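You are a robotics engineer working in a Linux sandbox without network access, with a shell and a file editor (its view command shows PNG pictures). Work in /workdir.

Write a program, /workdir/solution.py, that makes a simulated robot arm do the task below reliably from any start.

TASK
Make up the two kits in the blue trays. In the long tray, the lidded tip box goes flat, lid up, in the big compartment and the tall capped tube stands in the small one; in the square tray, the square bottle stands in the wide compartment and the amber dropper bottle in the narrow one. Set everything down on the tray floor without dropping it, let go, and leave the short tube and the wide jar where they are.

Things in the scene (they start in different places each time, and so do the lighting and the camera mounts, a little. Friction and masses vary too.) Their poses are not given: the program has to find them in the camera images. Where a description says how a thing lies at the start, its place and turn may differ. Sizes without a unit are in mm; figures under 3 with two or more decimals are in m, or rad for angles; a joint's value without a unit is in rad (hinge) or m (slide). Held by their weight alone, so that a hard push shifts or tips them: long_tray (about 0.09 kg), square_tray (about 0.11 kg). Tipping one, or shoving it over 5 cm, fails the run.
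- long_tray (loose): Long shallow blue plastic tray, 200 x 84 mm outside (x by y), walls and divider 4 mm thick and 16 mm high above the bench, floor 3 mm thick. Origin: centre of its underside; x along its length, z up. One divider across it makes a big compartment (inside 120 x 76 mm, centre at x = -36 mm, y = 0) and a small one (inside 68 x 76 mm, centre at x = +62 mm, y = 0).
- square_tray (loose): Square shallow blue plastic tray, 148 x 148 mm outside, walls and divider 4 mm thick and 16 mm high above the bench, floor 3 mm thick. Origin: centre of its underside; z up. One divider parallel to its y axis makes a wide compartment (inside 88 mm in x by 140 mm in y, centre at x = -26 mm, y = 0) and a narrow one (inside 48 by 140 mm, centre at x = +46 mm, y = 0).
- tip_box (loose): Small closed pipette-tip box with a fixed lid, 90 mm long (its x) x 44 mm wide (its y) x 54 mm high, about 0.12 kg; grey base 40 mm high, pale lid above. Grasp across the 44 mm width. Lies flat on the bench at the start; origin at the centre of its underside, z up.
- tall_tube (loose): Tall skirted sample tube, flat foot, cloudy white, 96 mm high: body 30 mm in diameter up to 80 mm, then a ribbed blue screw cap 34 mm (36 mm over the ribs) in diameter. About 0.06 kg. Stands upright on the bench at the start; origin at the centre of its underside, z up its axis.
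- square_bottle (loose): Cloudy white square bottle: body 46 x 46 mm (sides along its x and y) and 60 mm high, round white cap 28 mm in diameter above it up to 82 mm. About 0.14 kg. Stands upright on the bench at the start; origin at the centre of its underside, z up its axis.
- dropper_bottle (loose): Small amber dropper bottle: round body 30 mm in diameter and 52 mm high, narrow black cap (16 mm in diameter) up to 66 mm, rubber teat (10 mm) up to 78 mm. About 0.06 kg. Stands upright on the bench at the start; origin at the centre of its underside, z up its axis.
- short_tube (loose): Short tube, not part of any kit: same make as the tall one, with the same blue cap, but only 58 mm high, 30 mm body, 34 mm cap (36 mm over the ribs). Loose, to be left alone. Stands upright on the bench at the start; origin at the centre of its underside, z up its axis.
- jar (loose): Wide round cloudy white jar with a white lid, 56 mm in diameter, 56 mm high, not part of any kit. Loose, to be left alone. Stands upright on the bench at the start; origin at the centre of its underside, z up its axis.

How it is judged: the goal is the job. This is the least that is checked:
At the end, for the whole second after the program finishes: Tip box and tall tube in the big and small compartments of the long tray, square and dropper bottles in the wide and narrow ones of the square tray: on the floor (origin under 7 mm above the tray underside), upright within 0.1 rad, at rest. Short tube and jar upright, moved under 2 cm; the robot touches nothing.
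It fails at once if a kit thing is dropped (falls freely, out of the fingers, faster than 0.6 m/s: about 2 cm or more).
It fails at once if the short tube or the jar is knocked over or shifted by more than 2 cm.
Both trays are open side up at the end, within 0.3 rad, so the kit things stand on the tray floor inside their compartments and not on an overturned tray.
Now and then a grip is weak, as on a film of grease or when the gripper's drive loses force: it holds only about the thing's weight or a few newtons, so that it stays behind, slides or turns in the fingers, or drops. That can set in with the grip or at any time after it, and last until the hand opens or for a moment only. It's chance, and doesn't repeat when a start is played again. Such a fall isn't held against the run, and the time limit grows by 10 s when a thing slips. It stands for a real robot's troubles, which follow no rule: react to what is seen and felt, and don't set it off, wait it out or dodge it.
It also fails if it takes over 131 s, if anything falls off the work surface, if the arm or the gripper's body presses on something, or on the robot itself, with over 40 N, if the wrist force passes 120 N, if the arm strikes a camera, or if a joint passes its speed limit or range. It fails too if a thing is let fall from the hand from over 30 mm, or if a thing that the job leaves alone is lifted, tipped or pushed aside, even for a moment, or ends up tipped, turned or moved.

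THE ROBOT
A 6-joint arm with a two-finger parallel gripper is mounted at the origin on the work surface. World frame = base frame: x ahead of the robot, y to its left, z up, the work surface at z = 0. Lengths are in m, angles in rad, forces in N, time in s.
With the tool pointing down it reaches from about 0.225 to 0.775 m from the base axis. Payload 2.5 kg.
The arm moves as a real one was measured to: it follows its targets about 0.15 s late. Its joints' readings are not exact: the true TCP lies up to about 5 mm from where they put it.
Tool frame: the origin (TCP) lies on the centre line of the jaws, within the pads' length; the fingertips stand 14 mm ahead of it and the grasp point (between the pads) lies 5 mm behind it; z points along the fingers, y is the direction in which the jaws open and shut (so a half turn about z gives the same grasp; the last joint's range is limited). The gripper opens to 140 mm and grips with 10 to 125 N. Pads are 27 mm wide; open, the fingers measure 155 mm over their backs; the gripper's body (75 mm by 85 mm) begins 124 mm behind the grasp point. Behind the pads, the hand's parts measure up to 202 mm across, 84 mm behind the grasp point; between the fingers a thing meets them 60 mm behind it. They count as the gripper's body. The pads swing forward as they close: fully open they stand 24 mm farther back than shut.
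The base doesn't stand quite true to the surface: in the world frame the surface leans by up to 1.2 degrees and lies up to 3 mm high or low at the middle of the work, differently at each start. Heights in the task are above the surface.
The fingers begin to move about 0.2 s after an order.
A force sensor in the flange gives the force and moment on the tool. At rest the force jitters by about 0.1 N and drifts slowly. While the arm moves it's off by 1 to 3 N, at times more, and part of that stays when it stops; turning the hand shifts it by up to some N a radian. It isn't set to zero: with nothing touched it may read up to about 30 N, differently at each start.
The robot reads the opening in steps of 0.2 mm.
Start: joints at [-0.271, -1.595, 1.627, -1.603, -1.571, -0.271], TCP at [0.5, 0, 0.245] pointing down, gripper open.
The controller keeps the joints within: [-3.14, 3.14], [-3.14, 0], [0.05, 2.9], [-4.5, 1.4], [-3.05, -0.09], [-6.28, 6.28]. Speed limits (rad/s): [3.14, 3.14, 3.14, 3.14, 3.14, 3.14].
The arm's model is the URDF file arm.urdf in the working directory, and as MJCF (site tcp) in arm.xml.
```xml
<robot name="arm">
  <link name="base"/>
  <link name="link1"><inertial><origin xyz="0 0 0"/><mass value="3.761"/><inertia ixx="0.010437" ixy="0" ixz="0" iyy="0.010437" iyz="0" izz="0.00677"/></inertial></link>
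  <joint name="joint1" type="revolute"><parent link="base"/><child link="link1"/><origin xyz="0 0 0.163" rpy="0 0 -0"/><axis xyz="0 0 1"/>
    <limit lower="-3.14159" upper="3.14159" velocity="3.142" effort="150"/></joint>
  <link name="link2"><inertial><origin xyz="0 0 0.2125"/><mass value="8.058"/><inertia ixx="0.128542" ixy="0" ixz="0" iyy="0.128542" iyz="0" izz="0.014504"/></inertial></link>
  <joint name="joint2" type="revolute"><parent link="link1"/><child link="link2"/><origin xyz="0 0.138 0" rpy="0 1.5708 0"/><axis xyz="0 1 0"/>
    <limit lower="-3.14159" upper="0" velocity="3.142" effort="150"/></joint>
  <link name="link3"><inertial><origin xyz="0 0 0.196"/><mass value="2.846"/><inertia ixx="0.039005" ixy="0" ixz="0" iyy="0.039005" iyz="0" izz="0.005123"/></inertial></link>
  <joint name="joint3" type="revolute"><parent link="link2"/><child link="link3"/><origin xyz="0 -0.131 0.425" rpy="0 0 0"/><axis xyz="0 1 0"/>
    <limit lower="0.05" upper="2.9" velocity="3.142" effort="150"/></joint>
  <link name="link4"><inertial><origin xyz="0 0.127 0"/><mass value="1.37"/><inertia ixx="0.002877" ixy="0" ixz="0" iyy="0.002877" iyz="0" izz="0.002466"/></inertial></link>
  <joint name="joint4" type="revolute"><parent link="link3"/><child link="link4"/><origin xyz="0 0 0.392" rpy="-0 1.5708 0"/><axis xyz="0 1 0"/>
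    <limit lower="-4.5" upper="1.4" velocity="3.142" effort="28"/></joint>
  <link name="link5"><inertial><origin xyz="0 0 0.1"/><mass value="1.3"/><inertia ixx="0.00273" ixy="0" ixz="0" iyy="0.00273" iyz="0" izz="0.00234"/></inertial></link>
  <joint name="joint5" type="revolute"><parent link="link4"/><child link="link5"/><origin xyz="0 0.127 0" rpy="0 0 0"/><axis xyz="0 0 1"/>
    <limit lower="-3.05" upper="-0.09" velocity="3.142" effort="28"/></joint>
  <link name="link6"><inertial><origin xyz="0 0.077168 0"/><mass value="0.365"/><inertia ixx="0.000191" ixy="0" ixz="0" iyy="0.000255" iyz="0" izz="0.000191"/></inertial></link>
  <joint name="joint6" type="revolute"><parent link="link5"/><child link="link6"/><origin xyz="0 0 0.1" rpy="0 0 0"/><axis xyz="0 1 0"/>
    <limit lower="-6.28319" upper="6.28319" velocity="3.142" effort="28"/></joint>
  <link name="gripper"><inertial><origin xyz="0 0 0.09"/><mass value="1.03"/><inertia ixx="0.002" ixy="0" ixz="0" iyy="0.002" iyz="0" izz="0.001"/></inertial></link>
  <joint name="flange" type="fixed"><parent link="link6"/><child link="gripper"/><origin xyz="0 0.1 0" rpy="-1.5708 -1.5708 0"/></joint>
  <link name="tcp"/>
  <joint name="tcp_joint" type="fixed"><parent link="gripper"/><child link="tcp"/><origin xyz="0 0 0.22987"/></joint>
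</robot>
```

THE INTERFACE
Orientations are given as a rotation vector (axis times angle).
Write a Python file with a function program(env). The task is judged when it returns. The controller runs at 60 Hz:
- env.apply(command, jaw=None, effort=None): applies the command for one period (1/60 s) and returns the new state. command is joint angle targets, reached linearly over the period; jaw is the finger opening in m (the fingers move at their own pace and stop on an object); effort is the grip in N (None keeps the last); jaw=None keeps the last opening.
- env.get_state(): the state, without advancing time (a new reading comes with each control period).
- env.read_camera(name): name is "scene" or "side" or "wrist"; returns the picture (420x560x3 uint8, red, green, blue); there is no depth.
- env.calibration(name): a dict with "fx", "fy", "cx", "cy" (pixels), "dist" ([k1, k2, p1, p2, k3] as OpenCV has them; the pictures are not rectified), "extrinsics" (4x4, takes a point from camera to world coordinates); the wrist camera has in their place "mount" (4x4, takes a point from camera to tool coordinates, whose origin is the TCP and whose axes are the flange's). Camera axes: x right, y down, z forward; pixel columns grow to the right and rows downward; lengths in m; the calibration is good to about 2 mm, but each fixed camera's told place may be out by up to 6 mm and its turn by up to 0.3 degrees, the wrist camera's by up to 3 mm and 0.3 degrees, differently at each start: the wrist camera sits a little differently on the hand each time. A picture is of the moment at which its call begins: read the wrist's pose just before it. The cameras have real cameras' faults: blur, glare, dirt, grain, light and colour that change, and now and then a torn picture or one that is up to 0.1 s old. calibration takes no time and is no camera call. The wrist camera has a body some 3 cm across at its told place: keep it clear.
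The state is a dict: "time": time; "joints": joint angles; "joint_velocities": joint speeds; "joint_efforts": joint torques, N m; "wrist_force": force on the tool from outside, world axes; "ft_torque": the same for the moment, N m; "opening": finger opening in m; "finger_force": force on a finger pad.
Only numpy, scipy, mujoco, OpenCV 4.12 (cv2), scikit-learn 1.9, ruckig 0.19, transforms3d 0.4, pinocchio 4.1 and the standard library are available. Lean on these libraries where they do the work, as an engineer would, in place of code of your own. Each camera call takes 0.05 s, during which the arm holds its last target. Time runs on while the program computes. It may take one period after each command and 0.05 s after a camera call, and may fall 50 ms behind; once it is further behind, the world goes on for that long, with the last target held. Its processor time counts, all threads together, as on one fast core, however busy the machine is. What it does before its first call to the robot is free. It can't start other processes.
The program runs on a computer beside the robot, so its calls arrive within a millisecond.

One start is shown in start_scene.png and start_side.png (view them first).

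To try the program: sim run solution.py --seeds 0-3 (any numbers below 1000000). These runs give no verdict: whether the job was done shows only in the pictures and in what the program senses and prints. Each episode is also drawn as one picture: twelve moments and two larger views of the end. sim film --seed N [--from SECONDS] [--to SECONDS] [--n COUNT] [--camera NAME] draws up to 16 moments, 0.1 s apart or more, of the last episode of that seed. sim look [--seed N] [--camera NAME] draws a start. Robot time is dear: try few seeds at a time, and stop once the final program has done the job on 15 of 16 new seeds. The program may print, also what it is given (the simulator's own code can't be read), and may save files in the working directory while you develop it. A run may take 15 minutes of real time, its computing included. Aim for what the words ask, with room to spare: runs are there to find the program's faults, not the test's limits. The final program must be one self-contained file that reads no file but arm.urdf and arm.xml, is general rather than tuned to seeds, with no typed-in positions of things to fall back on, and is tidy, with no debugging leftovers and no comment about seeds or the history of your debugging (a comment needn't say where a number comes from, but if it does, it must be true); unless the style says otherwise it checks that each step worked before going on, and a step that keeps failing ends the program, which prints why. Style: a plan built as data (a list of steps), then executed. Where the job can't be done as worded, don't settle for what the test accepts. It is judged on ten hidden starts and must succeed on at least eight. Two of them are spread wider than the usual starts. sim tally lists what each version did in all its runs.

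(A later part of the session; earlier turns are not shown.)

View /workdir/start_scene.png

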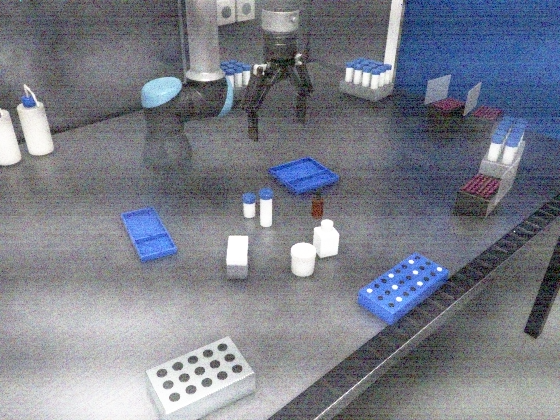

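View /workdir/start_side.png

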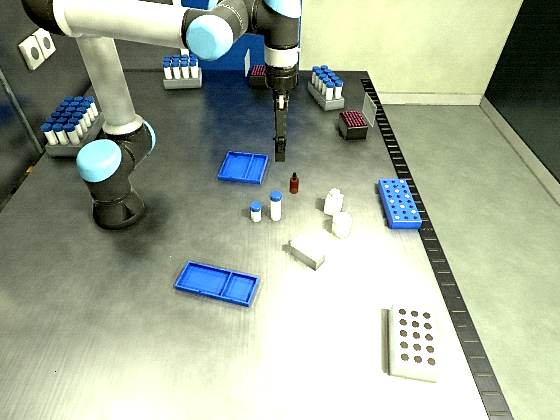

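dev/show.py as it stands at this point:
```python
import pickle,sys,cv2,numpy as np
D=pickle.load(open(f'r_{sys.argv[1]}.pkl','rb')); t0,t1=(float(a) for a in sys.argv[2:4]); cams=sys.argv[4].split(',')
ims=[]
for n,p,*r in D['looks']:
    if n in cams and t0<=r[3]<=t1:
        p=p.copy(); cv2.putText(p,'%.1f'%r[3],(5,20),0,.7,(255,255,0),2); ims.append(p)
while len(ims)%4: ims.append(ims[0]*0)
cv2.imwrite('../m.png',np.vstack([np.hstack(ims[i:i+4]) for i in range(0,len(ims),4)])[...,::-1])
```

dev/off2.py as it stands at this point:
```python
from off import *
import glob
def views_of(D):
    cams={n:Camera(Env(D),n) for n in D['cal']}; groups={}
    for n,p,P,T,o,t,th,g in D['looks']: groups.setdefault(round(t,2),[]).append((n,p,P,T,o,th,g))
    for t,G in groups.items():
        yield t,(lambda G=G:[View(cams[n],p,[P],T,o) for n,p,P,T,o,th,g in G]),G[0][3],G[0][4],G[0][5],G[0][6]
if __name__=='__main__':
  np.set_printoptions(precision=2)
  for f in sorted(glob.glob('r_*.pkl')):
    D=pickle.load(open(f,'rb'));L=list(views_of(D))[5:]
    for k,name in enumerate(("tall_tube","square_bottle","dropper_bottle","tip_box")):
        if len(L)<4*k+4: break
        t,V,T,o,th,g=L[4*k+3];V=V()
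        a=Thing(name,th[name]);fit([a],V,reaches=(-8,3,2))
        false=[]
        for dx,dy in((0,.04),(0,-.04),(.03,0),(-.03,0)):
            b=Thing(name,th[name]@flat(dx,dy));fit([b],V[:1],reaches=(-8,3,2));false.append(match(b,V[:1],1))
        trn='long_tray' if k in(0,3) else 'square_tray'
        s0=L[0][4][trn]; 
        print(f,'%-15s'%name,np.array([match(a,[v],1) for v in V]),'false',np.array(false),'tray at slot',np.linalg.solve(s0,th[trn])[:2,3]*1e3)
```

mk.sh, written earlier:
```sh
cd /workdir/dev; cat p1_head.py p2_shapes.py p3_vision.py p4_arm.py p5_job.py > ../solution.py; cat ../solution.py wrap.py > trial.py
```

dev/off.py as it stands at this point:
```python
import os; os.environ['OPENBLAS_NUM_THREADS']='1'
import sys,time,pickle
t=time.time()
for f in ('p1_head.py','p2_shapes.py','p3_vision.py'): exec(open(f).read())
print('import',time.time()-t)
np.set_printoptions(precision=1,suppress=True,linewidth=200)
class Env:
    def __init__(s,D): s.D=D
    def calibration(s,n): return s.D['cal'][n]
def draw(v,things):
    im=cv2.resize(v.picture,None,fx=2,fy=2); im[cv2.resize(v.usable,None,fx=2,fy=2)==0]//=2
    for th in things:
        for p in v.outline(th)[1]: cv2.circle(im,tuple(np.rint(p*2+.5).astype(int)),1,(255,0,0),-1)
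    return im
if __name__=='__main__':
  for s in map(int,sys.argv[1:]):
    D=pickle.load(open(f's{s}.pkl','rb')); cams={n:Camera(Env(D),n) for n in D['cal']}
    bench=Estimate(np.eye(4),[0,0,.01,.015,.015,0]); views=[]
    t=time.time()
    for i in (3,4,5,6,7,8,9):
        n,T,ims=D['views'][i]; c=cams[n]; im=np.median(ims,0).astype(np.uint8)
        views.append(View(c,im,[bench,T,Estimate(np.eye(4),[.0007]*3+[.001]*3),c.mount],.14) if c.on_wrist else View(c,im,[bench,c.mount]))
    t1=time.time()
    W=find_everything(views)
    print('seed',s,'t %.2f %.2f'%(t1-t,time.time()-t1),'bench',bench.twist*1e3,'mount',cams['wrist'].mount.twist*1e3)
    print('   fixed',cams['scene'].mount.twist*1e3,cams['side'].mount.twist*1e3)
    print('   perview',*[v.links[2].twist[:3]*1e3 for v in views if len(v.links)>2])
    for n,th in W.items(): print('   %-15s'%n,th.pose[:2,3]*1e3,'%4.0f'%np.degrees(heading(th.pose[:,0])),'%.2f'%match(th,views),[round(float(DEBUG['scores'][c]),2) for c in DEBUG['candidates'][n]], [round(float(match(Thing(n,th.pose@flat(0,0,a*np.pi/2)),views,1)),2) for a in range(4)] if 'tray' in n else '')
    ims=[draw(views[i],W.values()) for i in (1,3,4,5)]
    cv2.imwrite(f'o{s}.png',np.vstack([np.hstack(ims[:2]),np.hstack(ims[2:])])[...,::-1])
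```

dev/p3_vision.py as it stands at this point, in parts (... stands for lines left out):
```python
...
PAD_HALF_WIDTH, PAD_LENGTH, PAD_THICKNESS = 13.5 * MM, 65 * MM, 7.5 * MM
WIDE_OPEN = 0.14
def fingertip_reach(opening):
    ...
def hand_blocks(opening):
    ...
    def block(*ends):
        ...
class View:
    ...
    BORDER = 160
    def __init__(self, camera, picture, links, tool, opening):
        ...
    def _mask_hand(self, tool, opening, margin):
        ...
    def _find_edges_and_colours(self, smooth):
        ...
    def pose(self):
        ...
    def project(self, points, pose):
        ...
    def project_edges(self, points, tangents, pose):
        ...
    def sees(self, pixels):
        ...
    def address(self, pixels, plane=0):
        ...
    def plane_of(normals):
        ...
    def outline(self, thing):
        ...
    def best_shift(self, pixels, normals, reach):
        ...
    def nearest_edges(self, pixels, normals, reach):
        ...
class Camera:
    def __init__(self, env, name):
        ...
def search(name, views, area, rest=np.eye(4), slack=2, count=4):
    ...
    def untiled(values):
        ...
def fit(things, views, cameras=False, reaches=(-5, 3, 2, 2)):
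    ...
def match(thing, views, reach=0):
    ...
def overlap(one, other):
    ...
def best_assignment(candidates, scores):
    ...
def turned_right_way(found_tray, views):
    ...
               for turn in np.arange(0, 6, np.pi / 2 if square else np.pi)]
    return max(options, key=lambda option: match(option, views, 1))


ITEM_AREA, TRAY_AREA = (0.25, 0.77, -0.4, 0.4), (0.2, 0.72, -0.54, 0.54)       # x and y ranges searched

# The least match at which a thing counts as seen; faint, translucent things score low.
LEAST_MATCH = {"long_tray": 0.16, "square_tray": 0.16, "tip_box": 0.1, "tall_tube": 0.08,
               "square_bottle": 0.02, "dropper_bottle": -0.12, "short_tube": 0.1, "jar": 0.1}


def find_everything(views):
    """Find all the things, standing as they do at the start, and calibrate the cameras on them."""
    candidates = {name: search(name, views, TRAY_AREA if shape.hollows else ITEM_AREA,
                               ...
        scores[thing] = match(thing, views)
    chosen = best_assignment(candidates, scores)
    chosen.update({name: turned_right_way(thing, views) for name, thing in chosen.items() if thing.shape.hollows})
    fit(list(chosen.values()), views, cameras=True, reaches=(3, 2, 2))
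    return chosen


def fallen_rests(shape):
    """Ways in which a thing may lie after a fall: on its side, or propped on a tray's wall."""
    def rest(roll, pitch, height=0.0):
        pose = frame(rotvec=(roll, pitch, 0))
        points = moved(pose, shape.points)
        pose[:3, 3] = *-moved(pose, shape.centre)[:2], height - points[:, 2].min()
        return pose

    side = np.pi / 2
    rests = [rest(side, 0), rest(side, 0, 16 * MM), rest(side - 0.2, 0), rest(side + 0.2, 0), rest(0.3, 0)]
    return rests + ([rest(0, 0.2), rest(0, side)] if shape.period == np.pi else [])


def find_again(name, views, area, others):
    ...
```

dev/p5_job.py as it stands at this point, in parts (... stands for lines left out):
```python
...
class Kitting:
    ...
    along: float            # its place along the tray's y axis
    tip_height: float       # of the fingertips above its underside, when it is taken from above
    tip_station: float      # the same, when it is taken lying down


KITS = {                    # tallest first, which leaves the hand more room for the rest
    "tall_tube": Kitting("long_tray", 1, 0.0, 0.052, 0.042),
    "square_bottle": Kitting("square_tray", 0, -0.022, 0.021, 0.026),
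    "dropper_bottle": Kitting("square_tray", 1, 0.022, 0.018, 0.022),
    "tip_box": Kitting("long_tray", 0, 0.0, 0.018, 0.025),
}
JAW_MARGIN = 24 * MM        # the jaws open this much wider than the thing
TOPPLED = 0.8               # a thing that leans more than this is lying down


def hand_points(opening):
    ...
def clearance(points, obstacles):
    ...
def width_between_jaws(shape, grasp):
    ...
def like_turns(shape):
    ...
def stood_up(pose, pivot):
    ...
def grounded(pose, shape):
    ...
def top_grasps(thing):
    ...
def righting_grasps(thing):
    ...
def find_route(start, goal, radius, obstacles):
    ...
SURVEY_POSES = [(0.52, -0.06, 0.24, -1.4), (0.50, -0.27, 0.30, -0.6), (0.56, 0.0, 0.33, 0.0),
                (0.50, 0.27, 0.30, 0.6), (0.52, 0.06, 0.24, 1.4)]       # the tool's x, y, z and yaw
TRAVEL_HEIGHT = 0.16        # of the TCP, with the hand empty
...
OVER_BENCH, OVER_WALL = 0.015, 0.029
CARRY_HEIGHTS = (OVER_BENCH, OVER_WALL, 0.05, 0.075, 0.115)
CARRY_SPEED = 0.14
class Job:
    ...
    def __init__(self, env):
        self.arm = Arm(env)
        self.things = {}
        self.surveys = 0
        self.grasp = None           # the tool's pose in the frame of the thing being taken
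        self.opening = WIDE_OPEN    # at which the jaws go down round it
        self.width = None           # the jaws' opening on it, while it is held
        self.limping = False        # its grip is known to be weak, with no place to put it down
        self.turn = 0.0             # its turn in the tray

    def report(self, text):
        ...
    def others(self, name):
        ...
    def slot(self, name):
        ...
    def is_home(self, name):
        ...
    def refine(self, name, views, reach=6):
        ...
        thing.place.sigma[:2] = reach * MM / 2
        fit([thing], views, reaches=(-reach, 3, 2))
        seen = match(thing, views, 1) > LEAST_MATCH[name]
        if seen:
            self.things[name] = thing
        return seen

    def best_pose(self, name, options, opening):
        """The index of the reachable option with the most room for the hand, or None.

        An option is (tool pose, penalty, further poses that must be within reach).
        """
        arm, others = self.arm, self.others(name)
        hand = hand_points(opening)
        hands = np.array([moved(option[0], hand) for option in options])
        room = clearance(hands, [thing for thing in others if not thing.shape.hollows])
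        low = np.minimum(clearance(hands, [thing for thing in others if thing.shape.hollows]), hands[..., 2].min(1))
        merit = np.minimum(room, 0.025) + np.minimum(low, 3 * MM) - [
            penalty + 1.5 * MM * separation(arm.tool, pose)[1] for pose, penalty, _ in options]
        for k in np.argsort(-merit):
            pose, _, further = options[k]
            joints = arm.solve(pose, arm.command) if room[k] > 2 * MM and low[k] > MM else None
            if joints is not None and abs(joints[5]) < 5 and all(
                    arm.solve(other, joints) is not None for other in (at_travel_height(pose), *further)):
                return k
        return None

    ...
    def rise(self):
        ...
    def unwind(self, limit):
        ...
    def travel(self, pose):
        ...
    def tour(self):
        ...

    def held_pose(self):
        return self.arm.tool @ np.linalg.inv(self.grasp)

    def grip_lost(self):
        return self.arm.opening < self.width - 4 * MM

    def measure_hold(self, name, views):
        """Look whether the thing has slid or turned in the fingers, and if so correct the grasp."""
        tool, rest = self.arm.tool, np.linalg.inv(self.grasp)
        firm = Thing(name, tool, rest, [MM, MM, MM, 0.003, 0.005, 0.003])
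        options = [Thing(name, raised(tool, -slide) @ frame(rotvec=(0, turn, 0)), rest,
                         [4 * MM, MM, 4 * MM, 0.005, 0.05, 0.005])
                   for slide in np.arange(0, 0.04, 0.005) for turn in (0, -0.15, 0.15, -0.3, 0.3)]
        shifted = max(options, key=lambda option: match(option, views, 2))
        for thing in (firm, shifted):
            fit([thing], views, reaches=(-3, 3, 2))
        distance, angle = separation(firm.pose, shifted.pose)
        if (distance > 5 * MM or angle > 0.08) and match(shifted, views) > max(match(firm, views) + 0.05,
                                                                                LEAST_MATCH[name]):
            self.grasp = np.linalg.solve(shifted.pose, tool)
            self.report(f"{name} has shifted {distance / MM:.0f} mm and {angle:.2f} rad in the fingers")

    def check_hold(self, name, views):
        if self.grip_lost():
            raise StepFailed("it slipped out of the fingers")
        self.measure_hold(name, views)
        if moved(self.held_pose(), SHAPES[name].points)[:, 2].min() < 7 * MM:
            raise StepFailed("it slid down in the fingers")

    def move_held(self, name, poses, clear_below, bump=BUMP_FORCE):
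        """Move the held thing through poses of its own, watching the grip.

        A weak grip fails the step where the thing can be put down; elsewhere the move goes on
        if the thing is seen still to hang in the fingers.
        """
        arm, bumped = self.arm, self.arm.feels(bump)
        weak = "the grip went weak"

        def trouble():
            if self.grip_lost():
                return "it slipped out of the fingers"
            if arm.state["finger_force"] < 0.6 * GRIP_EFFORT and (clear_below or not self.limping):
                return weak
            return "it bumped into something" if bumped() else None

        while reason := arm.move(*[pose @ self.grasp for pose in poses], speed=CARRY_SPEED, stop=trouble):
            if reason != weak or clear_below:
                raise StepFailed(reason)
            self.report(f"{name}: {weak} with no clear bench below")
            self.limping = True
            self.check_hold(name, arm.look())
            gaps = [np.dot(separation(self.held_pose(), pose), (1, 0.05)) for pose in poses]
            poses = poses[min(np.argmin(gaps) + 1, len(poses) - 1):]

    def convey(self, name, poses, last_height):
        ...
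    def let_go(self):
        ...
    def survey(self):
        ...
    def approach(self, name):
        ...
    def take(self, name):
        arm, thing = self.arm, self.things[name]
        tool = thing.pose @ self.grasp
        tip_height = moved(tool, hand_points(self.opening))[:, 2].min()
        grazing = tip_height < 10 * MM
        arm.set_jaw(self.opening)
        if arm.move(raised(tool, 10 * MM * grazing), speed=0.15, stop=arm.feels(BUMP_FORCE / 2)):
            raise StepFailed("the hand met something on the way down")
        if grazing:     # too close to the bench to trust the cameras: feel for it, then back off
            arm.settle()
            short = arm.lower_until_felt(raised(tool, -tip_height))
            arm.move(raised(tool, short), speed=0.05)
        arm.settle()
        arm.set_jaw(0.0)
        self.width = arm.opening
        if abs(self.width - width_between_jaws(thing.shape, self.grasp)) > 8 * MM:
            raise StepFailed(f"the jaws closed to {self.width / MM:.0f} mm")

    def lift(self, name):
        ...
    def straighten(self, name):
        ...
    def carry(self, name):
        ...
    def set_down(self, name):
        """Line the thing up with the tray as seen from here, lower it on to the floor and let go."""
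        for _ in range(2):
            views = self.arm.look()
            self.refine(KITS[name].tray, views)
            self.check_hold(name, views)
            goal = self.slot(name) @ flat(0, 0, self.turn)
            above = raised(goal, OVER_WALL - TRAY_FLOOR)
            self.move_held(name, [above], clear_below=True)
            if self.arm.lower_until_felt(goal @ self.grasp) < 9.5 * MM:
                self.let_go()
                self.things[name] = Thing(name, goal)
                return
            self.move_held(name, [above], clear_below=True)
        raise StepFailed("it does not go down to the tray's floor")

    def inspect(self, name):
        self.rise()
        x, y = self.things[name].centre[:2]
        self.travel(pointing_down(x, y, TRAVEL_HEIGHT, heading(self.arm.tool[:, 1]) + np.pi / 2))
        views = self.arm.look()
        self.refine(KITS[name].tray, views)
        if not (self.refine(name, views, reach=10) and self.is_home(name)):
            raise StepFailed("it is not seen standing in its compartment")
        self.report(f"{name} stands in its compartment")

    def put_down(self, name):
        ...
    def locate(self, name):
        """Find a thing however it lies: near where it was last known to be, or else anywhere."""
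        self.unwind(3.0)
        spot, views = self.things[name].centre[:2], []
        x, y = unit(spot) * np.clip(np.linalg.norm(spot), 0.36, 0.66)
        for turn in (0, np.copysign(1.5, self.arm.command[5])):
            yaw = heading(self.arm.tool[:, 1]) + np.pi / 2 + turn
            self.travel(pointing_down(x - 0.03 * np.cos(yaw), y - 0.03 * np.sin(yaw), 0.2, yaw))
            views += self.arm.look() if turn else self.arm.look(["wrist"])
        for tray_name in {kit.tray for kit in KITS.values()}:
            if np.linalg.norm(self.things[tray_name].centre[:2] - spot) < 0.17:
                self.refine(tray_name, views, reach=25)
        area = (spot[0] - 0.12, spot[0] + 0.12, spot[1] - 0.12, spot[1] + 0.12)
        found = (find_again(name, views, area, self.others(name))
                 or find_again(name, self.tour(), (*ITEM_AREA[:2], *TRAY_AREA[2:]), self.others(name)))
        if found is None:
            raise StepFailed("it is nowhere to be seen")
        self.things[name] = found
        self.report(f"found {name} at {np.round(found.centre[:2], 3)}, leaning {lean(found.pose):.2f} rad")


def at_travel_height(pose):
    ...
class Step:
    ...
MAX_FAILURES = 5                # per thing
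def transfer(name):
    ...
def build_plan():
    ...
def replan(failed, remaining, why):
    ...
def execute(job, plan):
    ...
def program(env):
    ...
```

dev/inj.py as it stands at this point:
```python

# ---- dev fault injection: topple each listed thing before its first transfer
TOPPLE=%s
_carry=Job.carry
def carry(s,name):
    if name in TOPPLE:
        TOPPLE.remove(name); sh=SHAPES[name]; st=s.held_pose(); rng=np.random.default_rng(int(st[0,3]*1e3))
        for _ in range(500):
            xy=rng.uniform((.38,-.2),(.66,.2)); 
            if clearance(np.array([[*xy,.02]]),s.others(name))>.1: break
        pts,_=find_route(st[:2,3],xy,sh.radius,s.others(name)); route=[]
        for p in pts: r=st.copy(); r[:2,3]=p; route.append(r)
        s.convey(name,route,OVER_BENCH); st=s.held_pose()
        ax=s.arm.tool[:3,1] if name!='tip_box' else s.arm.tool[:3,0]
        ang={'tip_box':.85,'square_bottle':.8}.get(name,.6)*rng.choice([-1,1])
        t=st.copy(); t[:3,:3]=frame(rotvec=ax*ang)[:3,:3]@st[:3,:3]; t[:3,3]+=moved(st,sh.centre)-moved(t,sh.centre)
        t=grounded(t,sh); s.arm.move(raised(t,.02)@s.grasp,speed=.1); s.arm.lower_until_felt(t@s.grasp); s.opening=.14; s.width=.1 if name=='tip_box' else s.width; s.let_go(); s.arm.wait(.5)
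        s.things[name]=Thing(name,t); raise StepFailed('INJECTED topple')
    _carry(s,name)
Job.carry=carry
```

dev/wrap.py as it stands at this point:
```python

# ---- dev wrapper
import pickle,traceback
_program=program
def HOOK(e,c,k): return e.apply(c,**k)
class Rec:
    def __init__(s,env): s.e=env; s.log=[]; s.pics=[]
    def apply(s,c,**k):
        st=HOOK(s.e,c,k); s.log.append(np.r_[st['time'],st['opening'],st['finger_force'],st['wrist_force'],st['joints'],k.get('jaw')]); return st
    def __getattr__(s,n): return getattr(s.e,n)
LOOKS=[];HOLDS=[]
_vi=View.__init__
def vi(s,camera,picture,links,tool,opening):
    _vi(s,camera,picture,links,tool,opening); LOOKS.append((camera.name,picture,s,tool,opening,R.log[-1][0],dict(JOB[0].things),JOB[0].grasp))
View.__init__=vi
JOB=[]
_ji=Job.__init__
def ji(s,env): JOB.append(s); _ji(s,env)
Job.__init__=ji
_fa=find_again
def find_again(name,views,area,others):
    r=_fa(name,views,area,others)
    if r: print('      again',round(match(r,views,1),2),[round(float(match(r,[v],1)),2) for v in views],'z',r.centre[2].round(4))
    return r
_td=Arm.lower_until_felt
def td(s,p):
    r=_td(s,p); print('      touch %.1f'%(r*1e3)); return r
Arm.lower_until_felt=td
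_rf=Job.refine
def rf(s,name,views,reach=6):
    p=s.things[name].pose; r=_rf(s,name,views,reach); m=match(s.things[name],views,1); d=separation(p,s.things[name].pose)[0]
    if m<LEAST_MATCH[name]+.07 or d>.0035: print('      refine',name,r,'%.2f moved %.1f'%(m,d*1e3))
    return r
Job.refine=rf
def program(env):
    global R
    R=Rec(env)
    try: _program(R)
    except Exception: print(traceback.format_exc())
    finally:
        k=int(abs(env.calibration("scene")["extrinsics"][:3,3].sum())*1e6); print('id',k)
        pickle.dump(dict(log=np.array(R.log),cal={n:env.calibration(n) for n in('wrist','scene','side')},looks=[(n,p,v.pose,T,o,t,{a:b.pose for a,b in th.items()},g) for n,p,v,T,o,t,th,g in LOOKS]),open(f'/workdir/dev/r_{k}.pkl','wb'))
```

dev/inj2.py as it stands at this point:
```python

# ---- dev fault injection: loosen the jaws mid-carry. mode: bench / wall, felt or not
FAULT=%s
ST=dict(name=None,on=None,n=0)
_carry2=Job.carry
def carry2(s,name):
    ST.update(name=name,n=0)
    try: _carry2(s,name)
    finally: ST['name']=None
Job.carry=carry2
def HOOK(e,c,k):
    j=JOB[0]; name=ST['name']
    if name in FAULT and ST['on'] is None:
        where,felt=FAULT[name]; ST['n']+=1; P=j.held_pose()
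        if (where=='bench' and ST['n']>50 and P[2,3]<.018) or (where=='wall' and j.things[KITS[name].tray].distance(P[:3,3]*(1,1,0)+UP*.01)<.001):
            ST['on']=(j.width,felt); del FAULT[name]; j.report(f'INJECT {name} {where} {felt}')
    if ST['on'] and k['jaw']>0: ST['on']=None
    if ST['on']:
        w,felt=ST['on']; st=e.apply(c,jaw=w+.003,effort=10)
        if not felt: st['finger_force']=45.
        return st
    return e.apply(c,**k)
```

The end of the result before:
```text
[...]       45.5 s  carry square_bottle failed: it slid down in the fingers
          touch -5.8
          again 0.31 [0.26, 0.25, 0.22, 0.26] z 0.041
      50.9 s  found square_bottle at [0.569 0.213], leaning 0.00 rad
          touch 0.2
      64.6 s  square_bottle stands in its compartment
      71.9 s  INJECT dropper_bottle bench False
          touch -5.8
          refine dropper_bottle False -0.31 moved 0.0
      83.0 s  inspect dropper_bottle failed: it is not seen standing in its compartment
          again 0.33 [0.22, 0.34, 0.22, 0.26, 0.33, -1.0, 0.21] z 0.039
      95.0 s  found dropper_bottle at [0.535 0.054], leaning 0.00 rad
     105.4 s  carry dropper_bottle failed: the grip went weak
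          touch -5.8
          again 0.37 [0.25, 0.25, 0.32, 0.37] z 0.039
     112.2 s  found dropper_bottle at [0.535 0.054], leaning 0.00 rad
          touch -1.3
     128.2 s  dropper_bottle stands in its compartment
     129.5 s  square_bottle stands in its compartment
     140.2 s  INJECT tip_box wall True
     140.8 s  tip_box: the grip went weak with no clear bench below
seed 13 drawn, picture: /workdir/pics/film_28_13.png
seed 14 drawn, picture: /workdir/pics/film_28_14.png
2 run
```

```bash
cd /workdir; sim film --seed 13 --from 46.5 --to 54 --n 16 --camera wrist; ls -t pics | head -1; cp pics/$(ls -t pics | head -1) m.png
```

View /workdir/m.png

```text
picture: /workdir/pics/part_1_13.png
part_1_13.png
```

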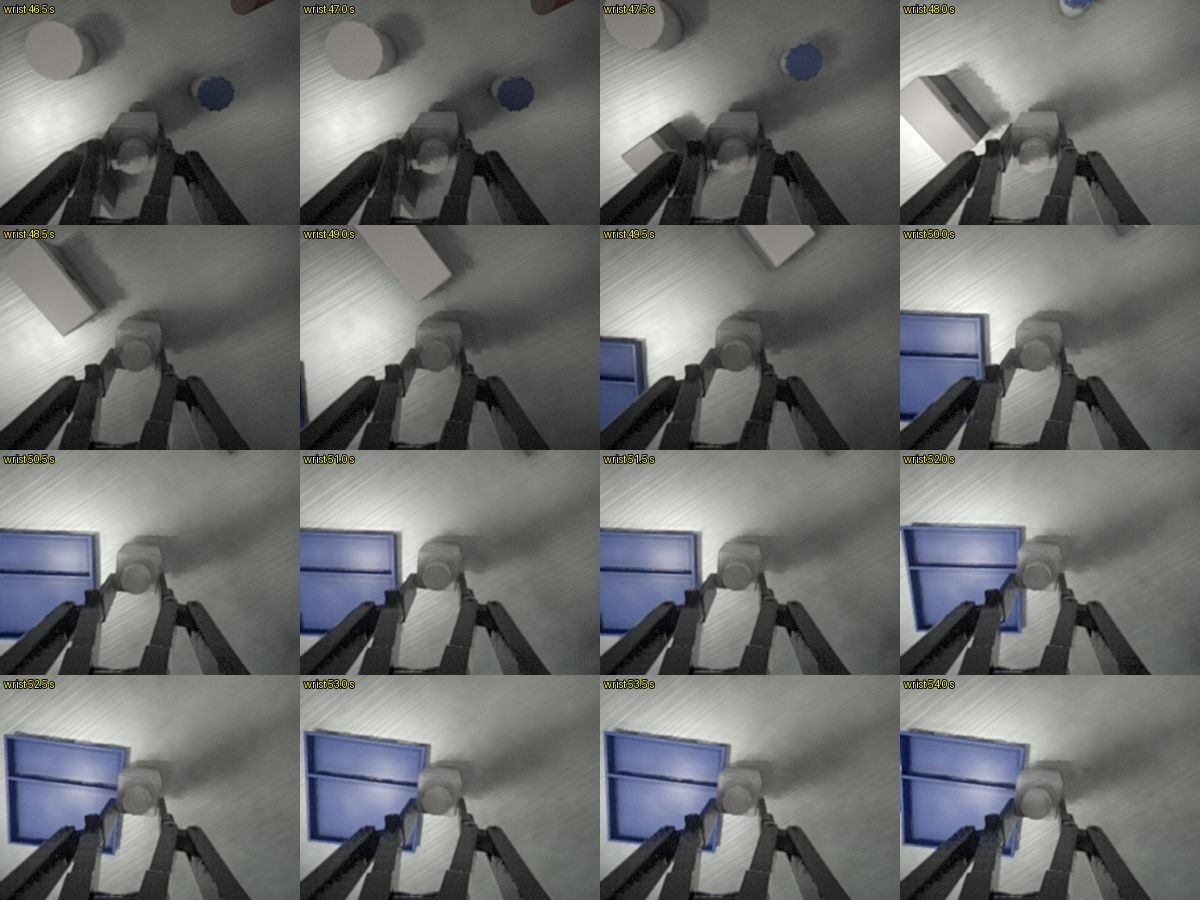

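```bash
cd /workdir/dev; python - <<'E'
s=open('p3_vision.py').read()
s=s.replace('"long_tray": 0.16, "square_tray": 0.16','"long_tray": 0.08, "square_tray": 0.08')
open('p3_vision.py','w').write(s)
s=open('p5_job.py').read()
s=s.replace("-0.022, 0.021, 0.026","-0.022, 0.023, 0.026").replace("0.022, 0.018, 0.022","0.022, 0.020, 0.022").replace("0.0, 0.018, 0.025","0.0, 0.021, 0.025")
s=s.replace('''        if abs(self.width - width_between_jaws(thing.shape, self.grasp)) > 8 * MM:''','''        if not -11 * MM < self.width - width_between_jaws(thing.shape, self.grasp) < 6 * MM:''')
a=s.index('    def measure_hold');b=s.index('    def move_held')
s=s[:a]+'''    def measure_hold(self, name, views, remeasure=False):
        """Look whether the thing has slid or turned in the fingers, and if so correct the grasp.

        With `remeasure` even a small difference is taken over. Returns whether it was seen at all.
        """
        tool, rest = self.arm.tool, np.linalg.inv(self.grasp)
        firm = Thing(name, tool, rest, [MM, MM, MM, 0.003, 0.005, 0.003])
        options = [Thing(name, raised(tool, -down) @ frame((aside, 0, 0), (0, turn, 0)), rest,
                         [4 * MM, 1.5 * MM, 4 * MM, 0.005, 0.05, 0.005])
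                   for down in np.arange(0, 37, 6) * MM for aside in np.array([0, -8, 8, -16, 16]) * MM
                   for turn in (0, -0.2, 0.2)]
        options = sorted(options, key=lambda option: match(option, views, 3))[-3:]
        for thing in (firm, *options):
            fit([thing], views, reaches=(-3, 3, 2))
        shifted = max(options, key=lambda option: match(option, views, 1))
        firm_score, shifted_score = match(firm, views, 1), match(shifted, views, 1)
        distance, angle = separation(firm.pose, shifted.pose)
        slipped = (distance > 5 * MM or angle > 0.08) and shifted_score > firm_score + 0.04
        if shifted_score > LEAST_MATCH[name] and (slipped or remeasure and shifted_score > firm_score):
            self.grasp = np.linalg.solve(shifted.pose, tool)
            self.report(f"{name} sits {distance / MM:.0f} mm and {angle:.2f} rad off in the fingers")
        DEBUG(name, firm_score, shifted_score, distance, angle)
        return max(firm_score, shifted_score) > LEAST_MATCH[name]

    def check_hold(self, name, views, remeasure=False):
        if self.grip_lost():
            raise StepFailed("it slipped out of the fingers")
        if not self.measure_hold(name, views, remeasure) and name not in self.hard_to_see:
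            self.hard_to_see.add(name)      # next time the fingers' word is taken for it
            raise StepFailed("it is not seen between the fingers")
        if moved(self.held_pose(), SHAPES[name].points)[:, 2].min() < 7 * MM:
            raise StepFailed("it slid down in the fingers")

'''+s[b:]
s=s.replace('''        self.turn = 0.0             # its turn in the tray
''','''        self.turn = 0.0             # its turn in the tray
        self.hard_to_see = set()    # things that the cameras have missed in the hand
''')
s=s.replace('''OVER_BENCH)
            self.check_hold(name, self.arm.look())

    def carry''','''OVER_BENCH)
            self.check_hold(name, self.arm.look(), remeasure=True)

    def carry''')
s=s.replace('''            self.refine(KITS[name].tray, views)
            self.check_hold(name, views)
''','''            self.check_hold(name, views)
            self.check_tray(name, views)
''').replace('''        self.refine(KITS[name].tray, views)
        if not (''','''        self.check_tray(name, views)
        if not (''')
s=s.replace('''    def best_pose(''','''    def check_tray(self, name, views):
        if not any(self.refine(KITS[name].tray, views, reach) for reach in (6, 30)):
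            raise StepFailed("its tray is not where it was last seen")

    def best_pose(''')
s=s.replace('''        for tray_name in {kit.tray for kit in KITS.values()}:
            if np.linalg.norm(self.things[tray_name].centre[:2] - spot) < 0.17:
                self.refine(tray_name, views, reach=25)
''','''        for old in self.others(name):
            if old.shape.hollows and np.linalg.norm(old.centre[:2] - spot) < 0.2:
                self.things[old.name] = find_tray_again(old, views)
''').replace('''        area = (spot[0] - 0.12, spot[0] + 0.12, spot[1] - 0.12, spot[1] + 0.12)
        found = (find_again(name, views, area,''','''        found = (find_again(name, views, around(spot, 0.12),''')
s+="\ndef DEBUG(*a): pass\n"
open('p5_job.py','w').write(s)
s=open('p3_vision.py').read()
s=s.replace('''def fallen_rests''','''def around(spot, reach):
    return spot[0] - reach, spot[0] + reach, spot[1] - reach, spot[1] + reach


def find_tray_again(old, views):
    """A tray that may have been nudged, but not turned far."""
    options = [Thing(old.name, old.pose)] + search(old.name, views, around(old.centre, 0.06), slack=1, count=1)
    quarter = np.pi / 2 if np.ptp(old.shape.half) < MM else np.pi
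    turn = heading(np.linalg.solve(old.pose, options[1].pose)[:, 0])
    options[1].place.nominal = options[1].pose @ flat(0, 0, -quarter * round(turn / quarter))
    for option in options:
        fit([option], views)
    return max(options, key=lambda option: match(option, views, 1))


def fallen_rests''')
open('p3_vision.py','w').write(s)
s=open('wrap.py').read()
s=s.replace("        st=HOOK(s.e,c,k);","        if s.log and s.log[-1][0]>LIMIT: raise RuntimeError('dev stop')\n        st=HOOK(s.e,c,k);").replace("_program=program\n","_program=program\nLIMIT=1e9\nHS=[]\ndef DEBUG(n,a,b,d,g): HS.append('%s %.2f/%.2f/%.0f'%(n[:3],a,b,d*1e3))\n").replace("print('id',k)","print('id',k,*HS,sep='; ')")
open('wrap.py','w').write(s)
s=open('inj.py').read()
s=s.replace("_carry=Job.carry\n","_carry=Job.carry\nLIMIT=130\nKITS={k:v for k,v in KITS.items() if k in TOPPLE}\n").replace("rng.choice([-1,1])","(1 if s.arm.solve(frame(rotvec=ax*.85)@np.eye(4)*[1,1,1,0]@s.arm.tool+np.c_[np.zeros((4,3)),s.arm.tool[:,3]],s.arm.command) is not None else -1)")
open('inj.py','w').write(s)
s=open('inj2.py').read()
s=s.replace("_carry2=Job.carry\n","_carry2=Job.carry\nLIMIT=130\nKITS={k:v for k,v in KITS.items() if k in FAULT}\n")
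open('inj2.py','w').write(s)
E
sh mk.sh; (cat trial.py; sed "s/=%s/=['tall_tube','tip_box']/" inj.py) > trial2.py;  (cat trial.py; sed "s/=%s/={'tall_tube':('wall',True),'square_bottle':('bench',False),'tip_box':('wall',True)}/" inj2.py) > trial3.py; cd ..; sim run dev/trial2.py --seeds 11; sim run dev/trial3.py --seeds 13-14
```

```text
seed 11: ran (46.25 s, 3.58 s of it while the program computed)
  peaks (forces smoothed over 0.04 s; joint_speed as a share of its limit): {'wrist_N': 10.41, 'joint_speed': 0.63}
  printed:
          touch -1.0
      19.2 s  carry tall_tube failed: INJECTED topple
          again 0.45 [0.4, 0.31, 0.35, 0.38] z 0.0163
      22.9 s  found tall_tube at [0.526 0.14 ], leaning 1.58 rad
          touch 5.3
      33.8 s  tall_tube sits 7 mm and 0.01 rad off in the fingers
          refine long_tray True 0.32 moved 6.1
      42.0 s  set_down tall_tube failed: the move is out of the arm's reach
      43.4 s  put_down tall_tube failed: the move is out of the arm's reach
      44.2 s  put_down tall_tube failed: the move is out of the arm's reach
      45.0 s  put_down tall_tube failed: the move is out of the arm's reach
      45.0 s  giving up after 5 failures, the last because the move is out of the arm's reach
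    id; 1319518; tal 0.33/0.33/1; tal 0.26/0.30/5; tal 0.25/0.29/7; tal 0.30/0.30/0; tal 0.40/0.39/1; tal 0.35/0.35/1; tal 0.34/0.37/1; tal 0.32/0.33/1; tal 0.32/0.32/1
seed 11 drawn, picture: /workdir/pics/film_29_11.png
1 run
seed 13: ran (84.52 s, 19.88 s of it while the program computed)
  peaks (forces smoothed over 0.04 s; joint_speed as a share of its limit): {'wrist_N': 2.52, 'joint_speed': 0.63}
  printed:
      21.5 s  INJECT tall_tube wall True
      22.0 s  tall_tube: the grip went weak with no clear bench below
      22.1 s  tall_tube sits 26 mm and 0.01 rad off in the fingers
      22.1 s  carry tall_tube failed: it slid down in the fingers
          touch -5.8
          again 0.09 [-1.0, -1.0, 0.01, 0.33, 0.15, -0.15, -1.0] z 0.0258
      36.7 s  found tall_tube at [0.51  0.375], leaning 1.46 rad
          refine tall_tube False 0.06 moved 0.0
      43.2 s  approach tall_tube failed: it is not where it was last seen
      55.2 s  locate tall_tube failed: it is nowhere to be seen
          again 0.09 [0.18, 0.03, -0.17, 0.19] z 0.0469
      63.2 s  found tall_tube at [0.474 0.369], leaning 0.32 rad
          refine tall_tube False -0.20 moved 0.0
      65.2 s  approach tall_tube failed: it is not where it was last seen
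      78.1 s  locate tall_tube failed: it is nowhere to be seen
      78.1 s  giving up after 5 failures, the last because it is nowhere to be seen
    id; 1320511; tal 0.24/0.24/0; tal 0.26/0.26/1; tal 0.08/0.29/26; tal 0.29/0.29/1
seed 14: ran (99.49 s, 20.09 s of it while the program computed)
  peaks (forces smoothed over 0.04 s; joint_speed as a share of its limit): {'wrist_N': 5.3, 'joint_speed': 0.63}
  printed:
      20.1 s  INJECT tall_tube wall True
      20.7 s  tall_tube: the grip went weak with no clear bench below
      20.7 s  tall_tube sits 24 mm and 0.01 rad off in the fingers
      20.7 s  carry tall_tube failed: it slid down in the fingers
          touch -5.8
          again 0.12 [-1.0, -1.0, 0.08, 0.28, 0.01, 0.02, -1.0] z 0.0326
      35.2 s  found tall_tube at [0.52  0.305], leaning 1.55 rad
          refine tall_tube True 0.16 moved 4.7
      44.4 s  take tall_tube failed: the jaws closed to 0 mm
          again 0.08 [-1.0, -1.0, 0.03, 0.28, 0.1, -0.05, -0.02] z 0.0374
      56.9 s  found tall_tube at [0.52  0.295], leaning 1.56 rad
          refine tall_tube True 0.12 moved 4.4
      66.2 s  take tall_tube failed: the jaws closed to 0 mm
          again 0.1 [-1.0, -1.0, 0.11, 0.08, 0.1, 0.05, -1.0] z 0.0298
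      78.9 s  found tall_tube at [0.543 0.305], leaning 1.58 rad
          refine tall_tube True 0.11 moved 3.2
      88.5 s  take tall_tube failed: the jaws closed to 0 mm
          again 0.08 [-0.02, 0.31, -0.01, 0.02] z 0.027
      92.7 s  found tall_tube at [0.534 0.313], leaning 1.58 rad
          refine tall_tube True 0.16 moved 4.6
      98.2 s  take tall_tube failed: the jaws closed to 1 mm
      98.2 s  giving up after 5 failures, the last because the jaws closed to 1 mm
    id; 1315489; tal 0.36/0.37/0; tal 0.28/0.28/1; tal -0.05/0.21/24; tal 0.21/0.21/1
seed 13 drawn, picture: /workdir/pics/film_31_13.png
seed 14 drawn, picture: /workdir/pics/film_31_14.png
2 run
```

```bash
cd /workdir/dev; python show.py 1320511 20 28 wrist,scene; mv ../m.png a.png;  python show.py 1315489 19 26 wrist,scene; python -c "
import cv2,numpy as np
cv2.imwrite('../m.png',np.vstack([cv2.imread('a.png'),cv2.imread('../m.png')]))"; cd ..; sim film --seed 14 --from 19.9 --to 24 --n 16 --camera wrist;  cp pics/$(ls -t pics | head -1) p.png
```

View /workdir/m.png

View /workdir/p.png

```text
picture: /workdir/pics/part_2_14.png
```

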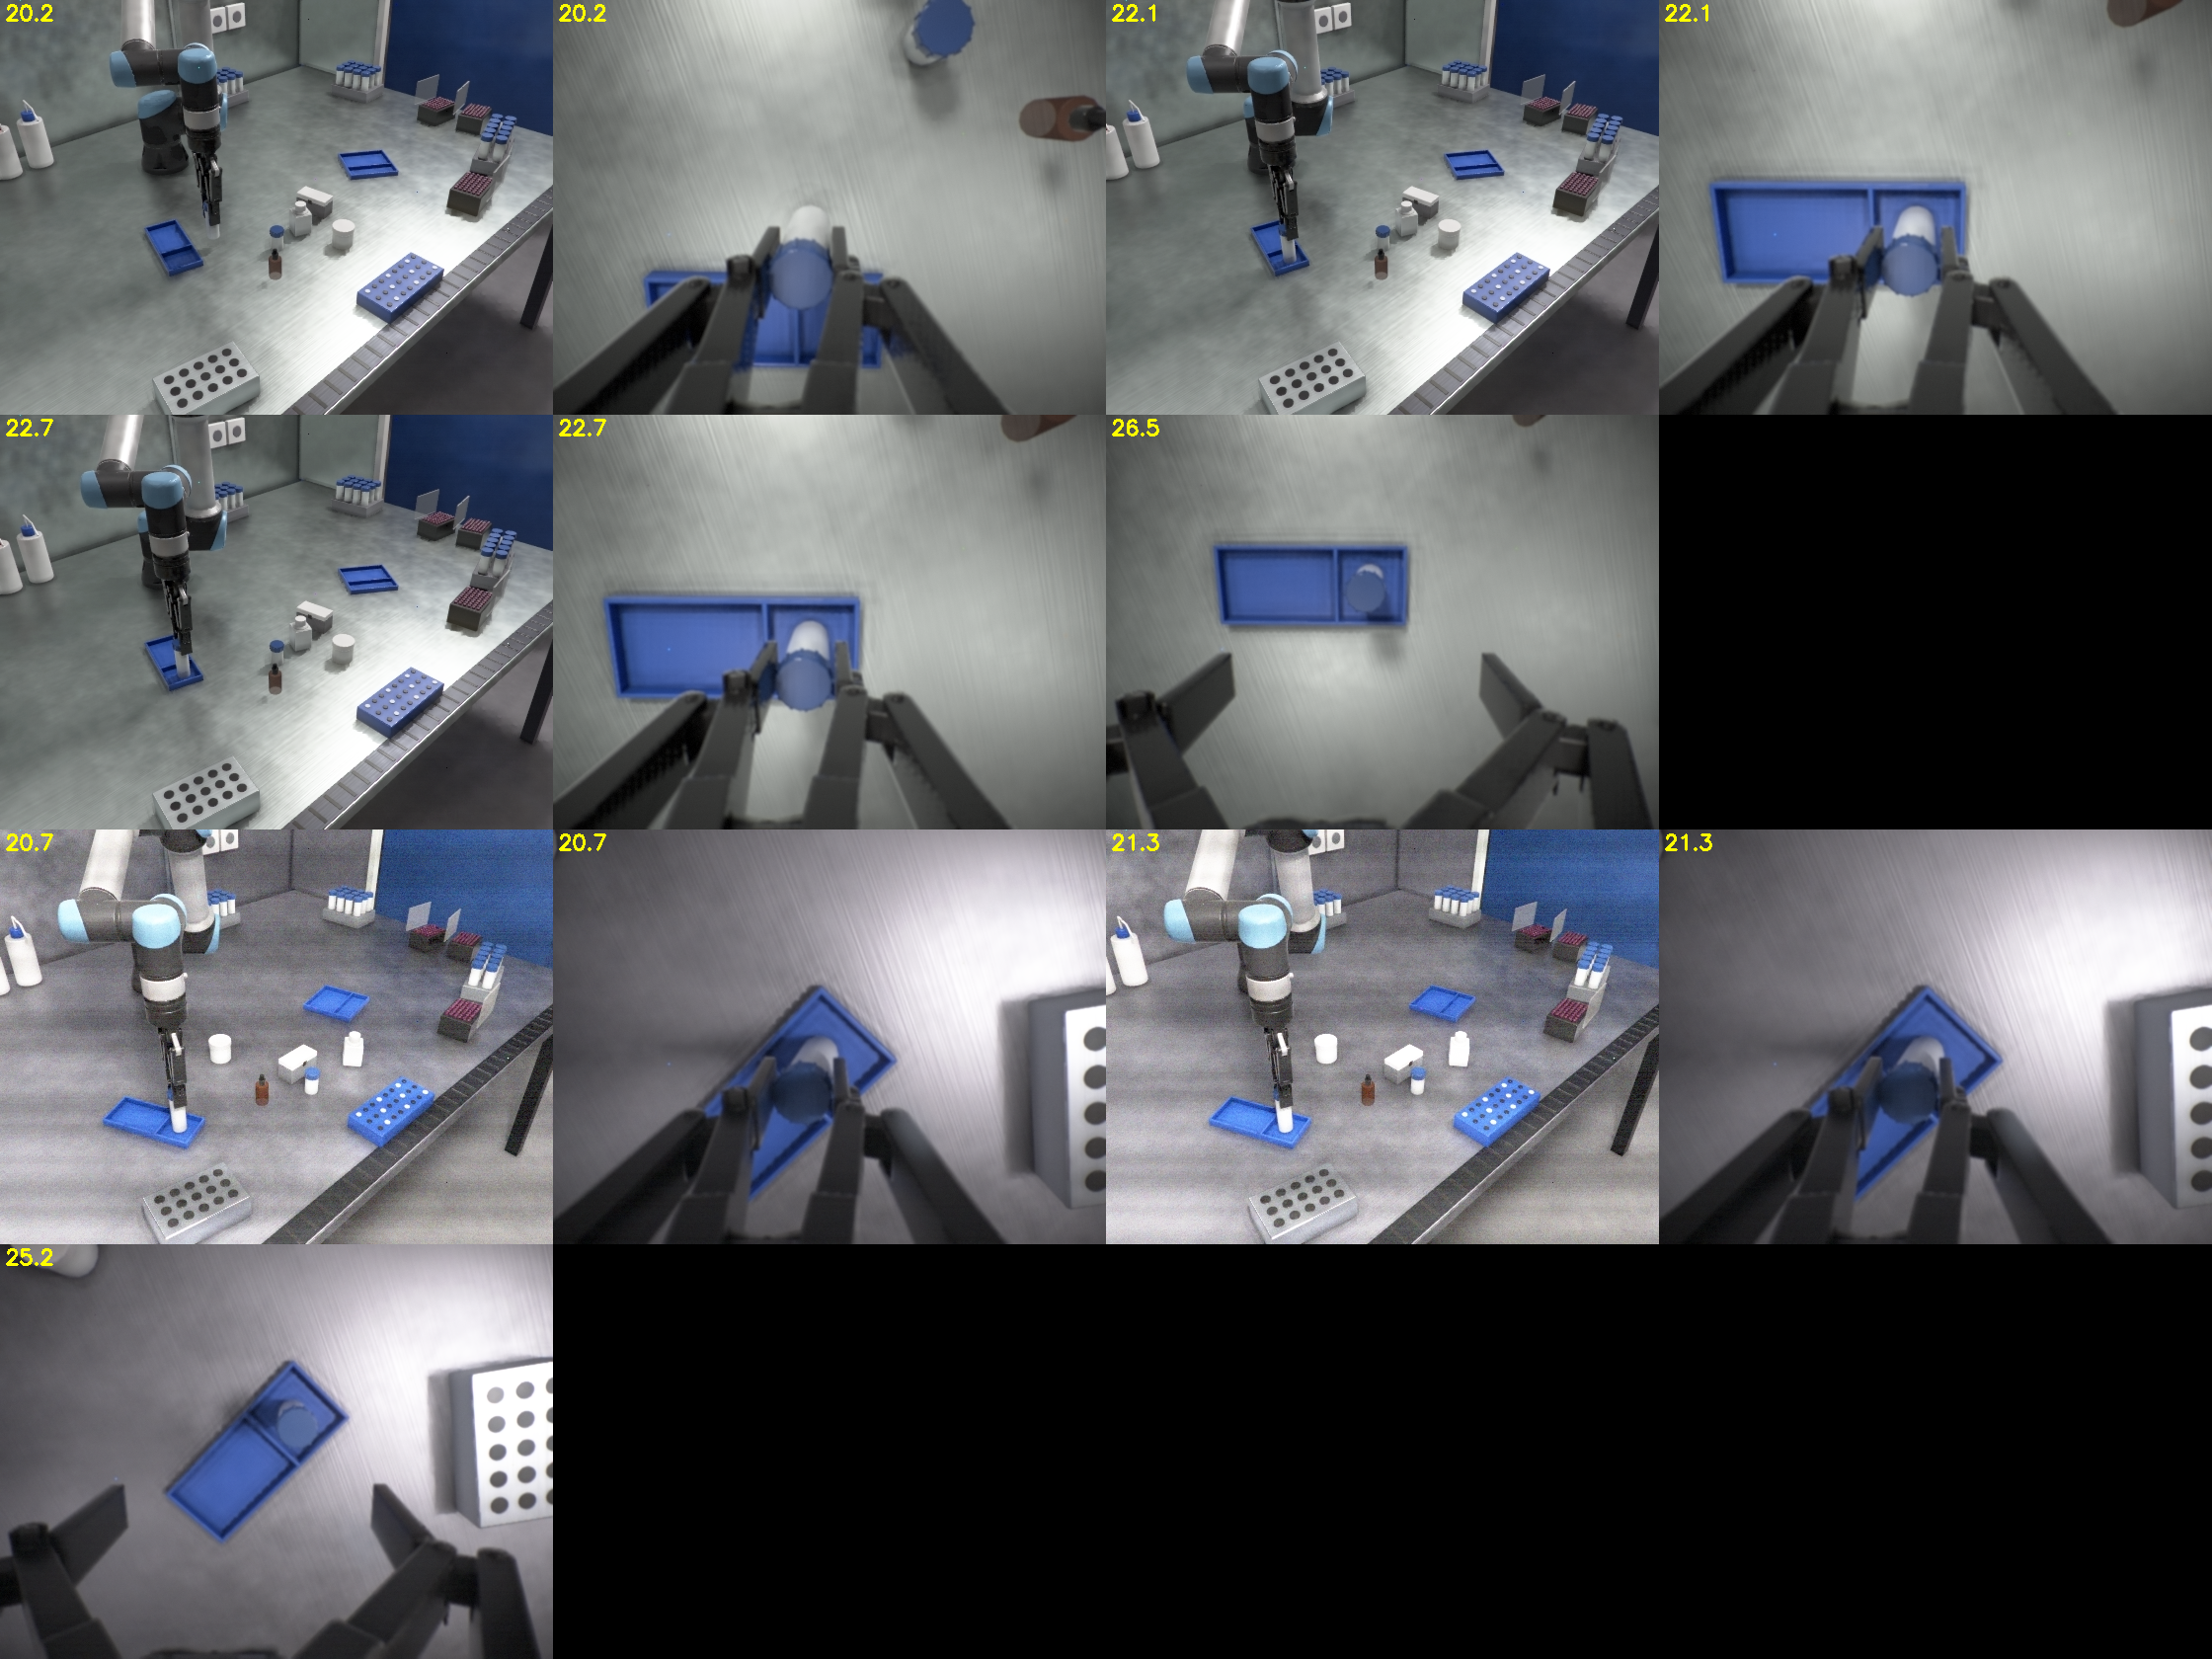

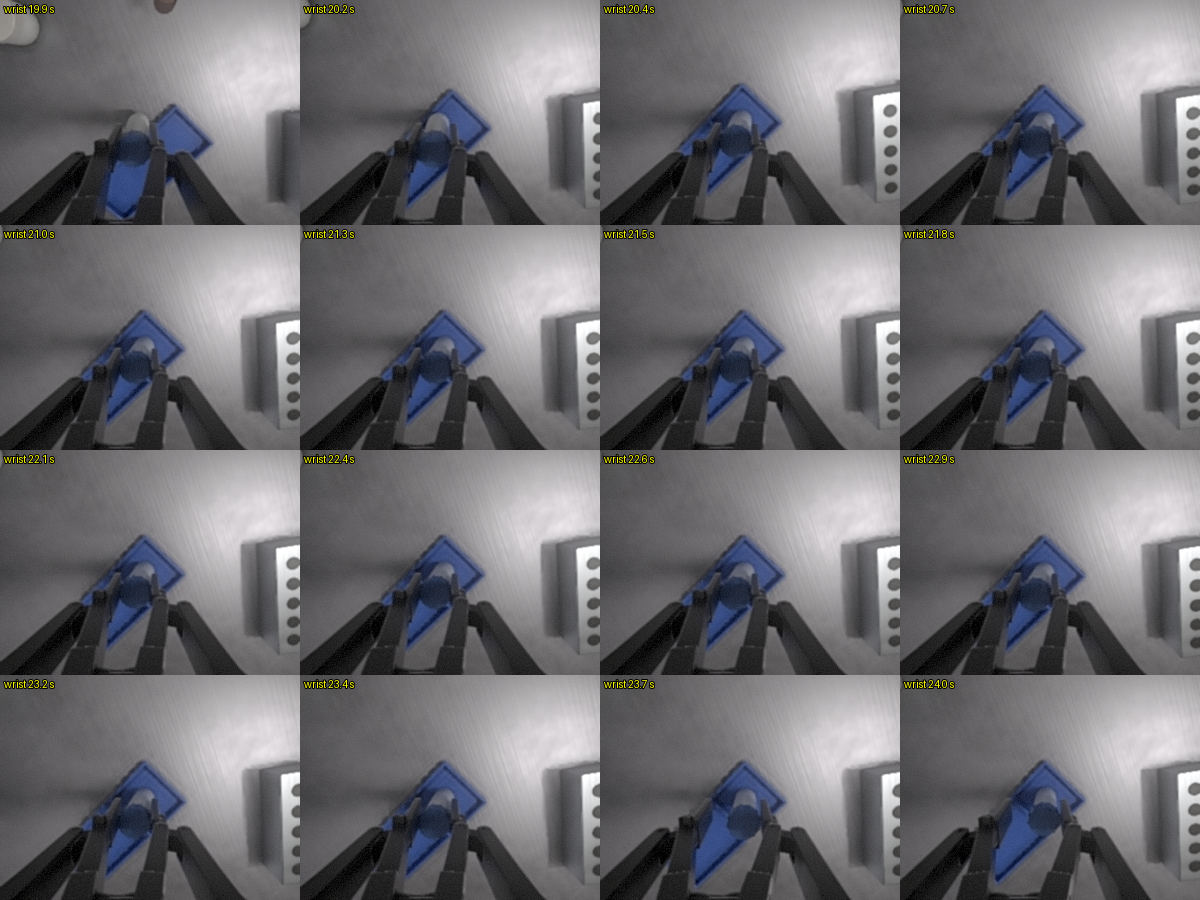

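```bash
cd /workdir/dev; cat > off3.py <<'E'
from off2 import *
np.set_printoptions(precision=3)
for k,t0,t1 in (('1320511',25,30),('1315489',24,28)):
    D=pickle.load(open(f'r_{k}.pkl','rb'));G=[g for g in views_of(D) if t0<g[0]<t1]
    V=sum([g[1]() for g in G],[]);th=G[0][4];print(k,[g[0] for g in G],len(V),th['tall_tube'][:3,3])
    others=[Thing(n,p) for n,p in th.items() if n!='tall_tube']
    tr=find_tray_again(Thing('long_tray',th['long_tray']),V);print('tray',tr.pose[:2,3],th['long_tray'][:2,3],match(tr,V,1))
    a=Thing('tall_tube',flat(*th['tall_tube'][:2,3],z=.003));fit([a],V);print('true',a.pose[:3,3],match(a,V,1),[round(float(match(a,[v],1)),2) for v in V],[overlap(a,o) for o in others])
    for c in search('tall_tube',V,around(a.centre,.12),slack=1,count=3): print(c.pose[:2,3],match(c,V,1))
    r=find_again('tall_tube',V,around(a.centre,.12),others);print(r and (r.pose[:3,3],lean(r.pose),match(r,V,1)))
E
python off3.py
```

```text
import 4.857205390930176
1320511 [np.float64(26.54), np.float64(28.19)] 4 [ 0.456 -0.253  0.   ]
tray [ 0.396 -0.242] [ 0.398 -0.244] 0.46787047836684564
true [ 0.457 -0.253  0.003] 0.3500167230219906 [0.25, 0.26, 0.33, 0.29] [True, False, False, False, False, False, False]
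[ 0.457 -0.249] 0.20618808281966178
[ 0.477 -0.265] -0.02602009831530436
[ 0.425 -0.233] -0.02567442353779822
(array([ 0.435, -0.239,  0.003]), 0.27316669048270475, np.float64(0.24778207356276422))
1315489 [np.float64(25.18), np.float64(26.83)] 4 [ 0.598 -0.34   0.   ]
tray [ 0.547 -0.37 ] [ 0.546 -0.372] 0.5300211655649798
true [ 0.604 -0.343  0.003] 0.40742021125189914 [0.27, 0.4, 0.44, 0.25] [True, False, False, False, False, False, False]
[ 0.604 -0.343] 0.3946217699353633
[ 0.568 -0.379] -0.03018389190731868
[ 0.628 -0.351] -0.07581689463127857
None
```

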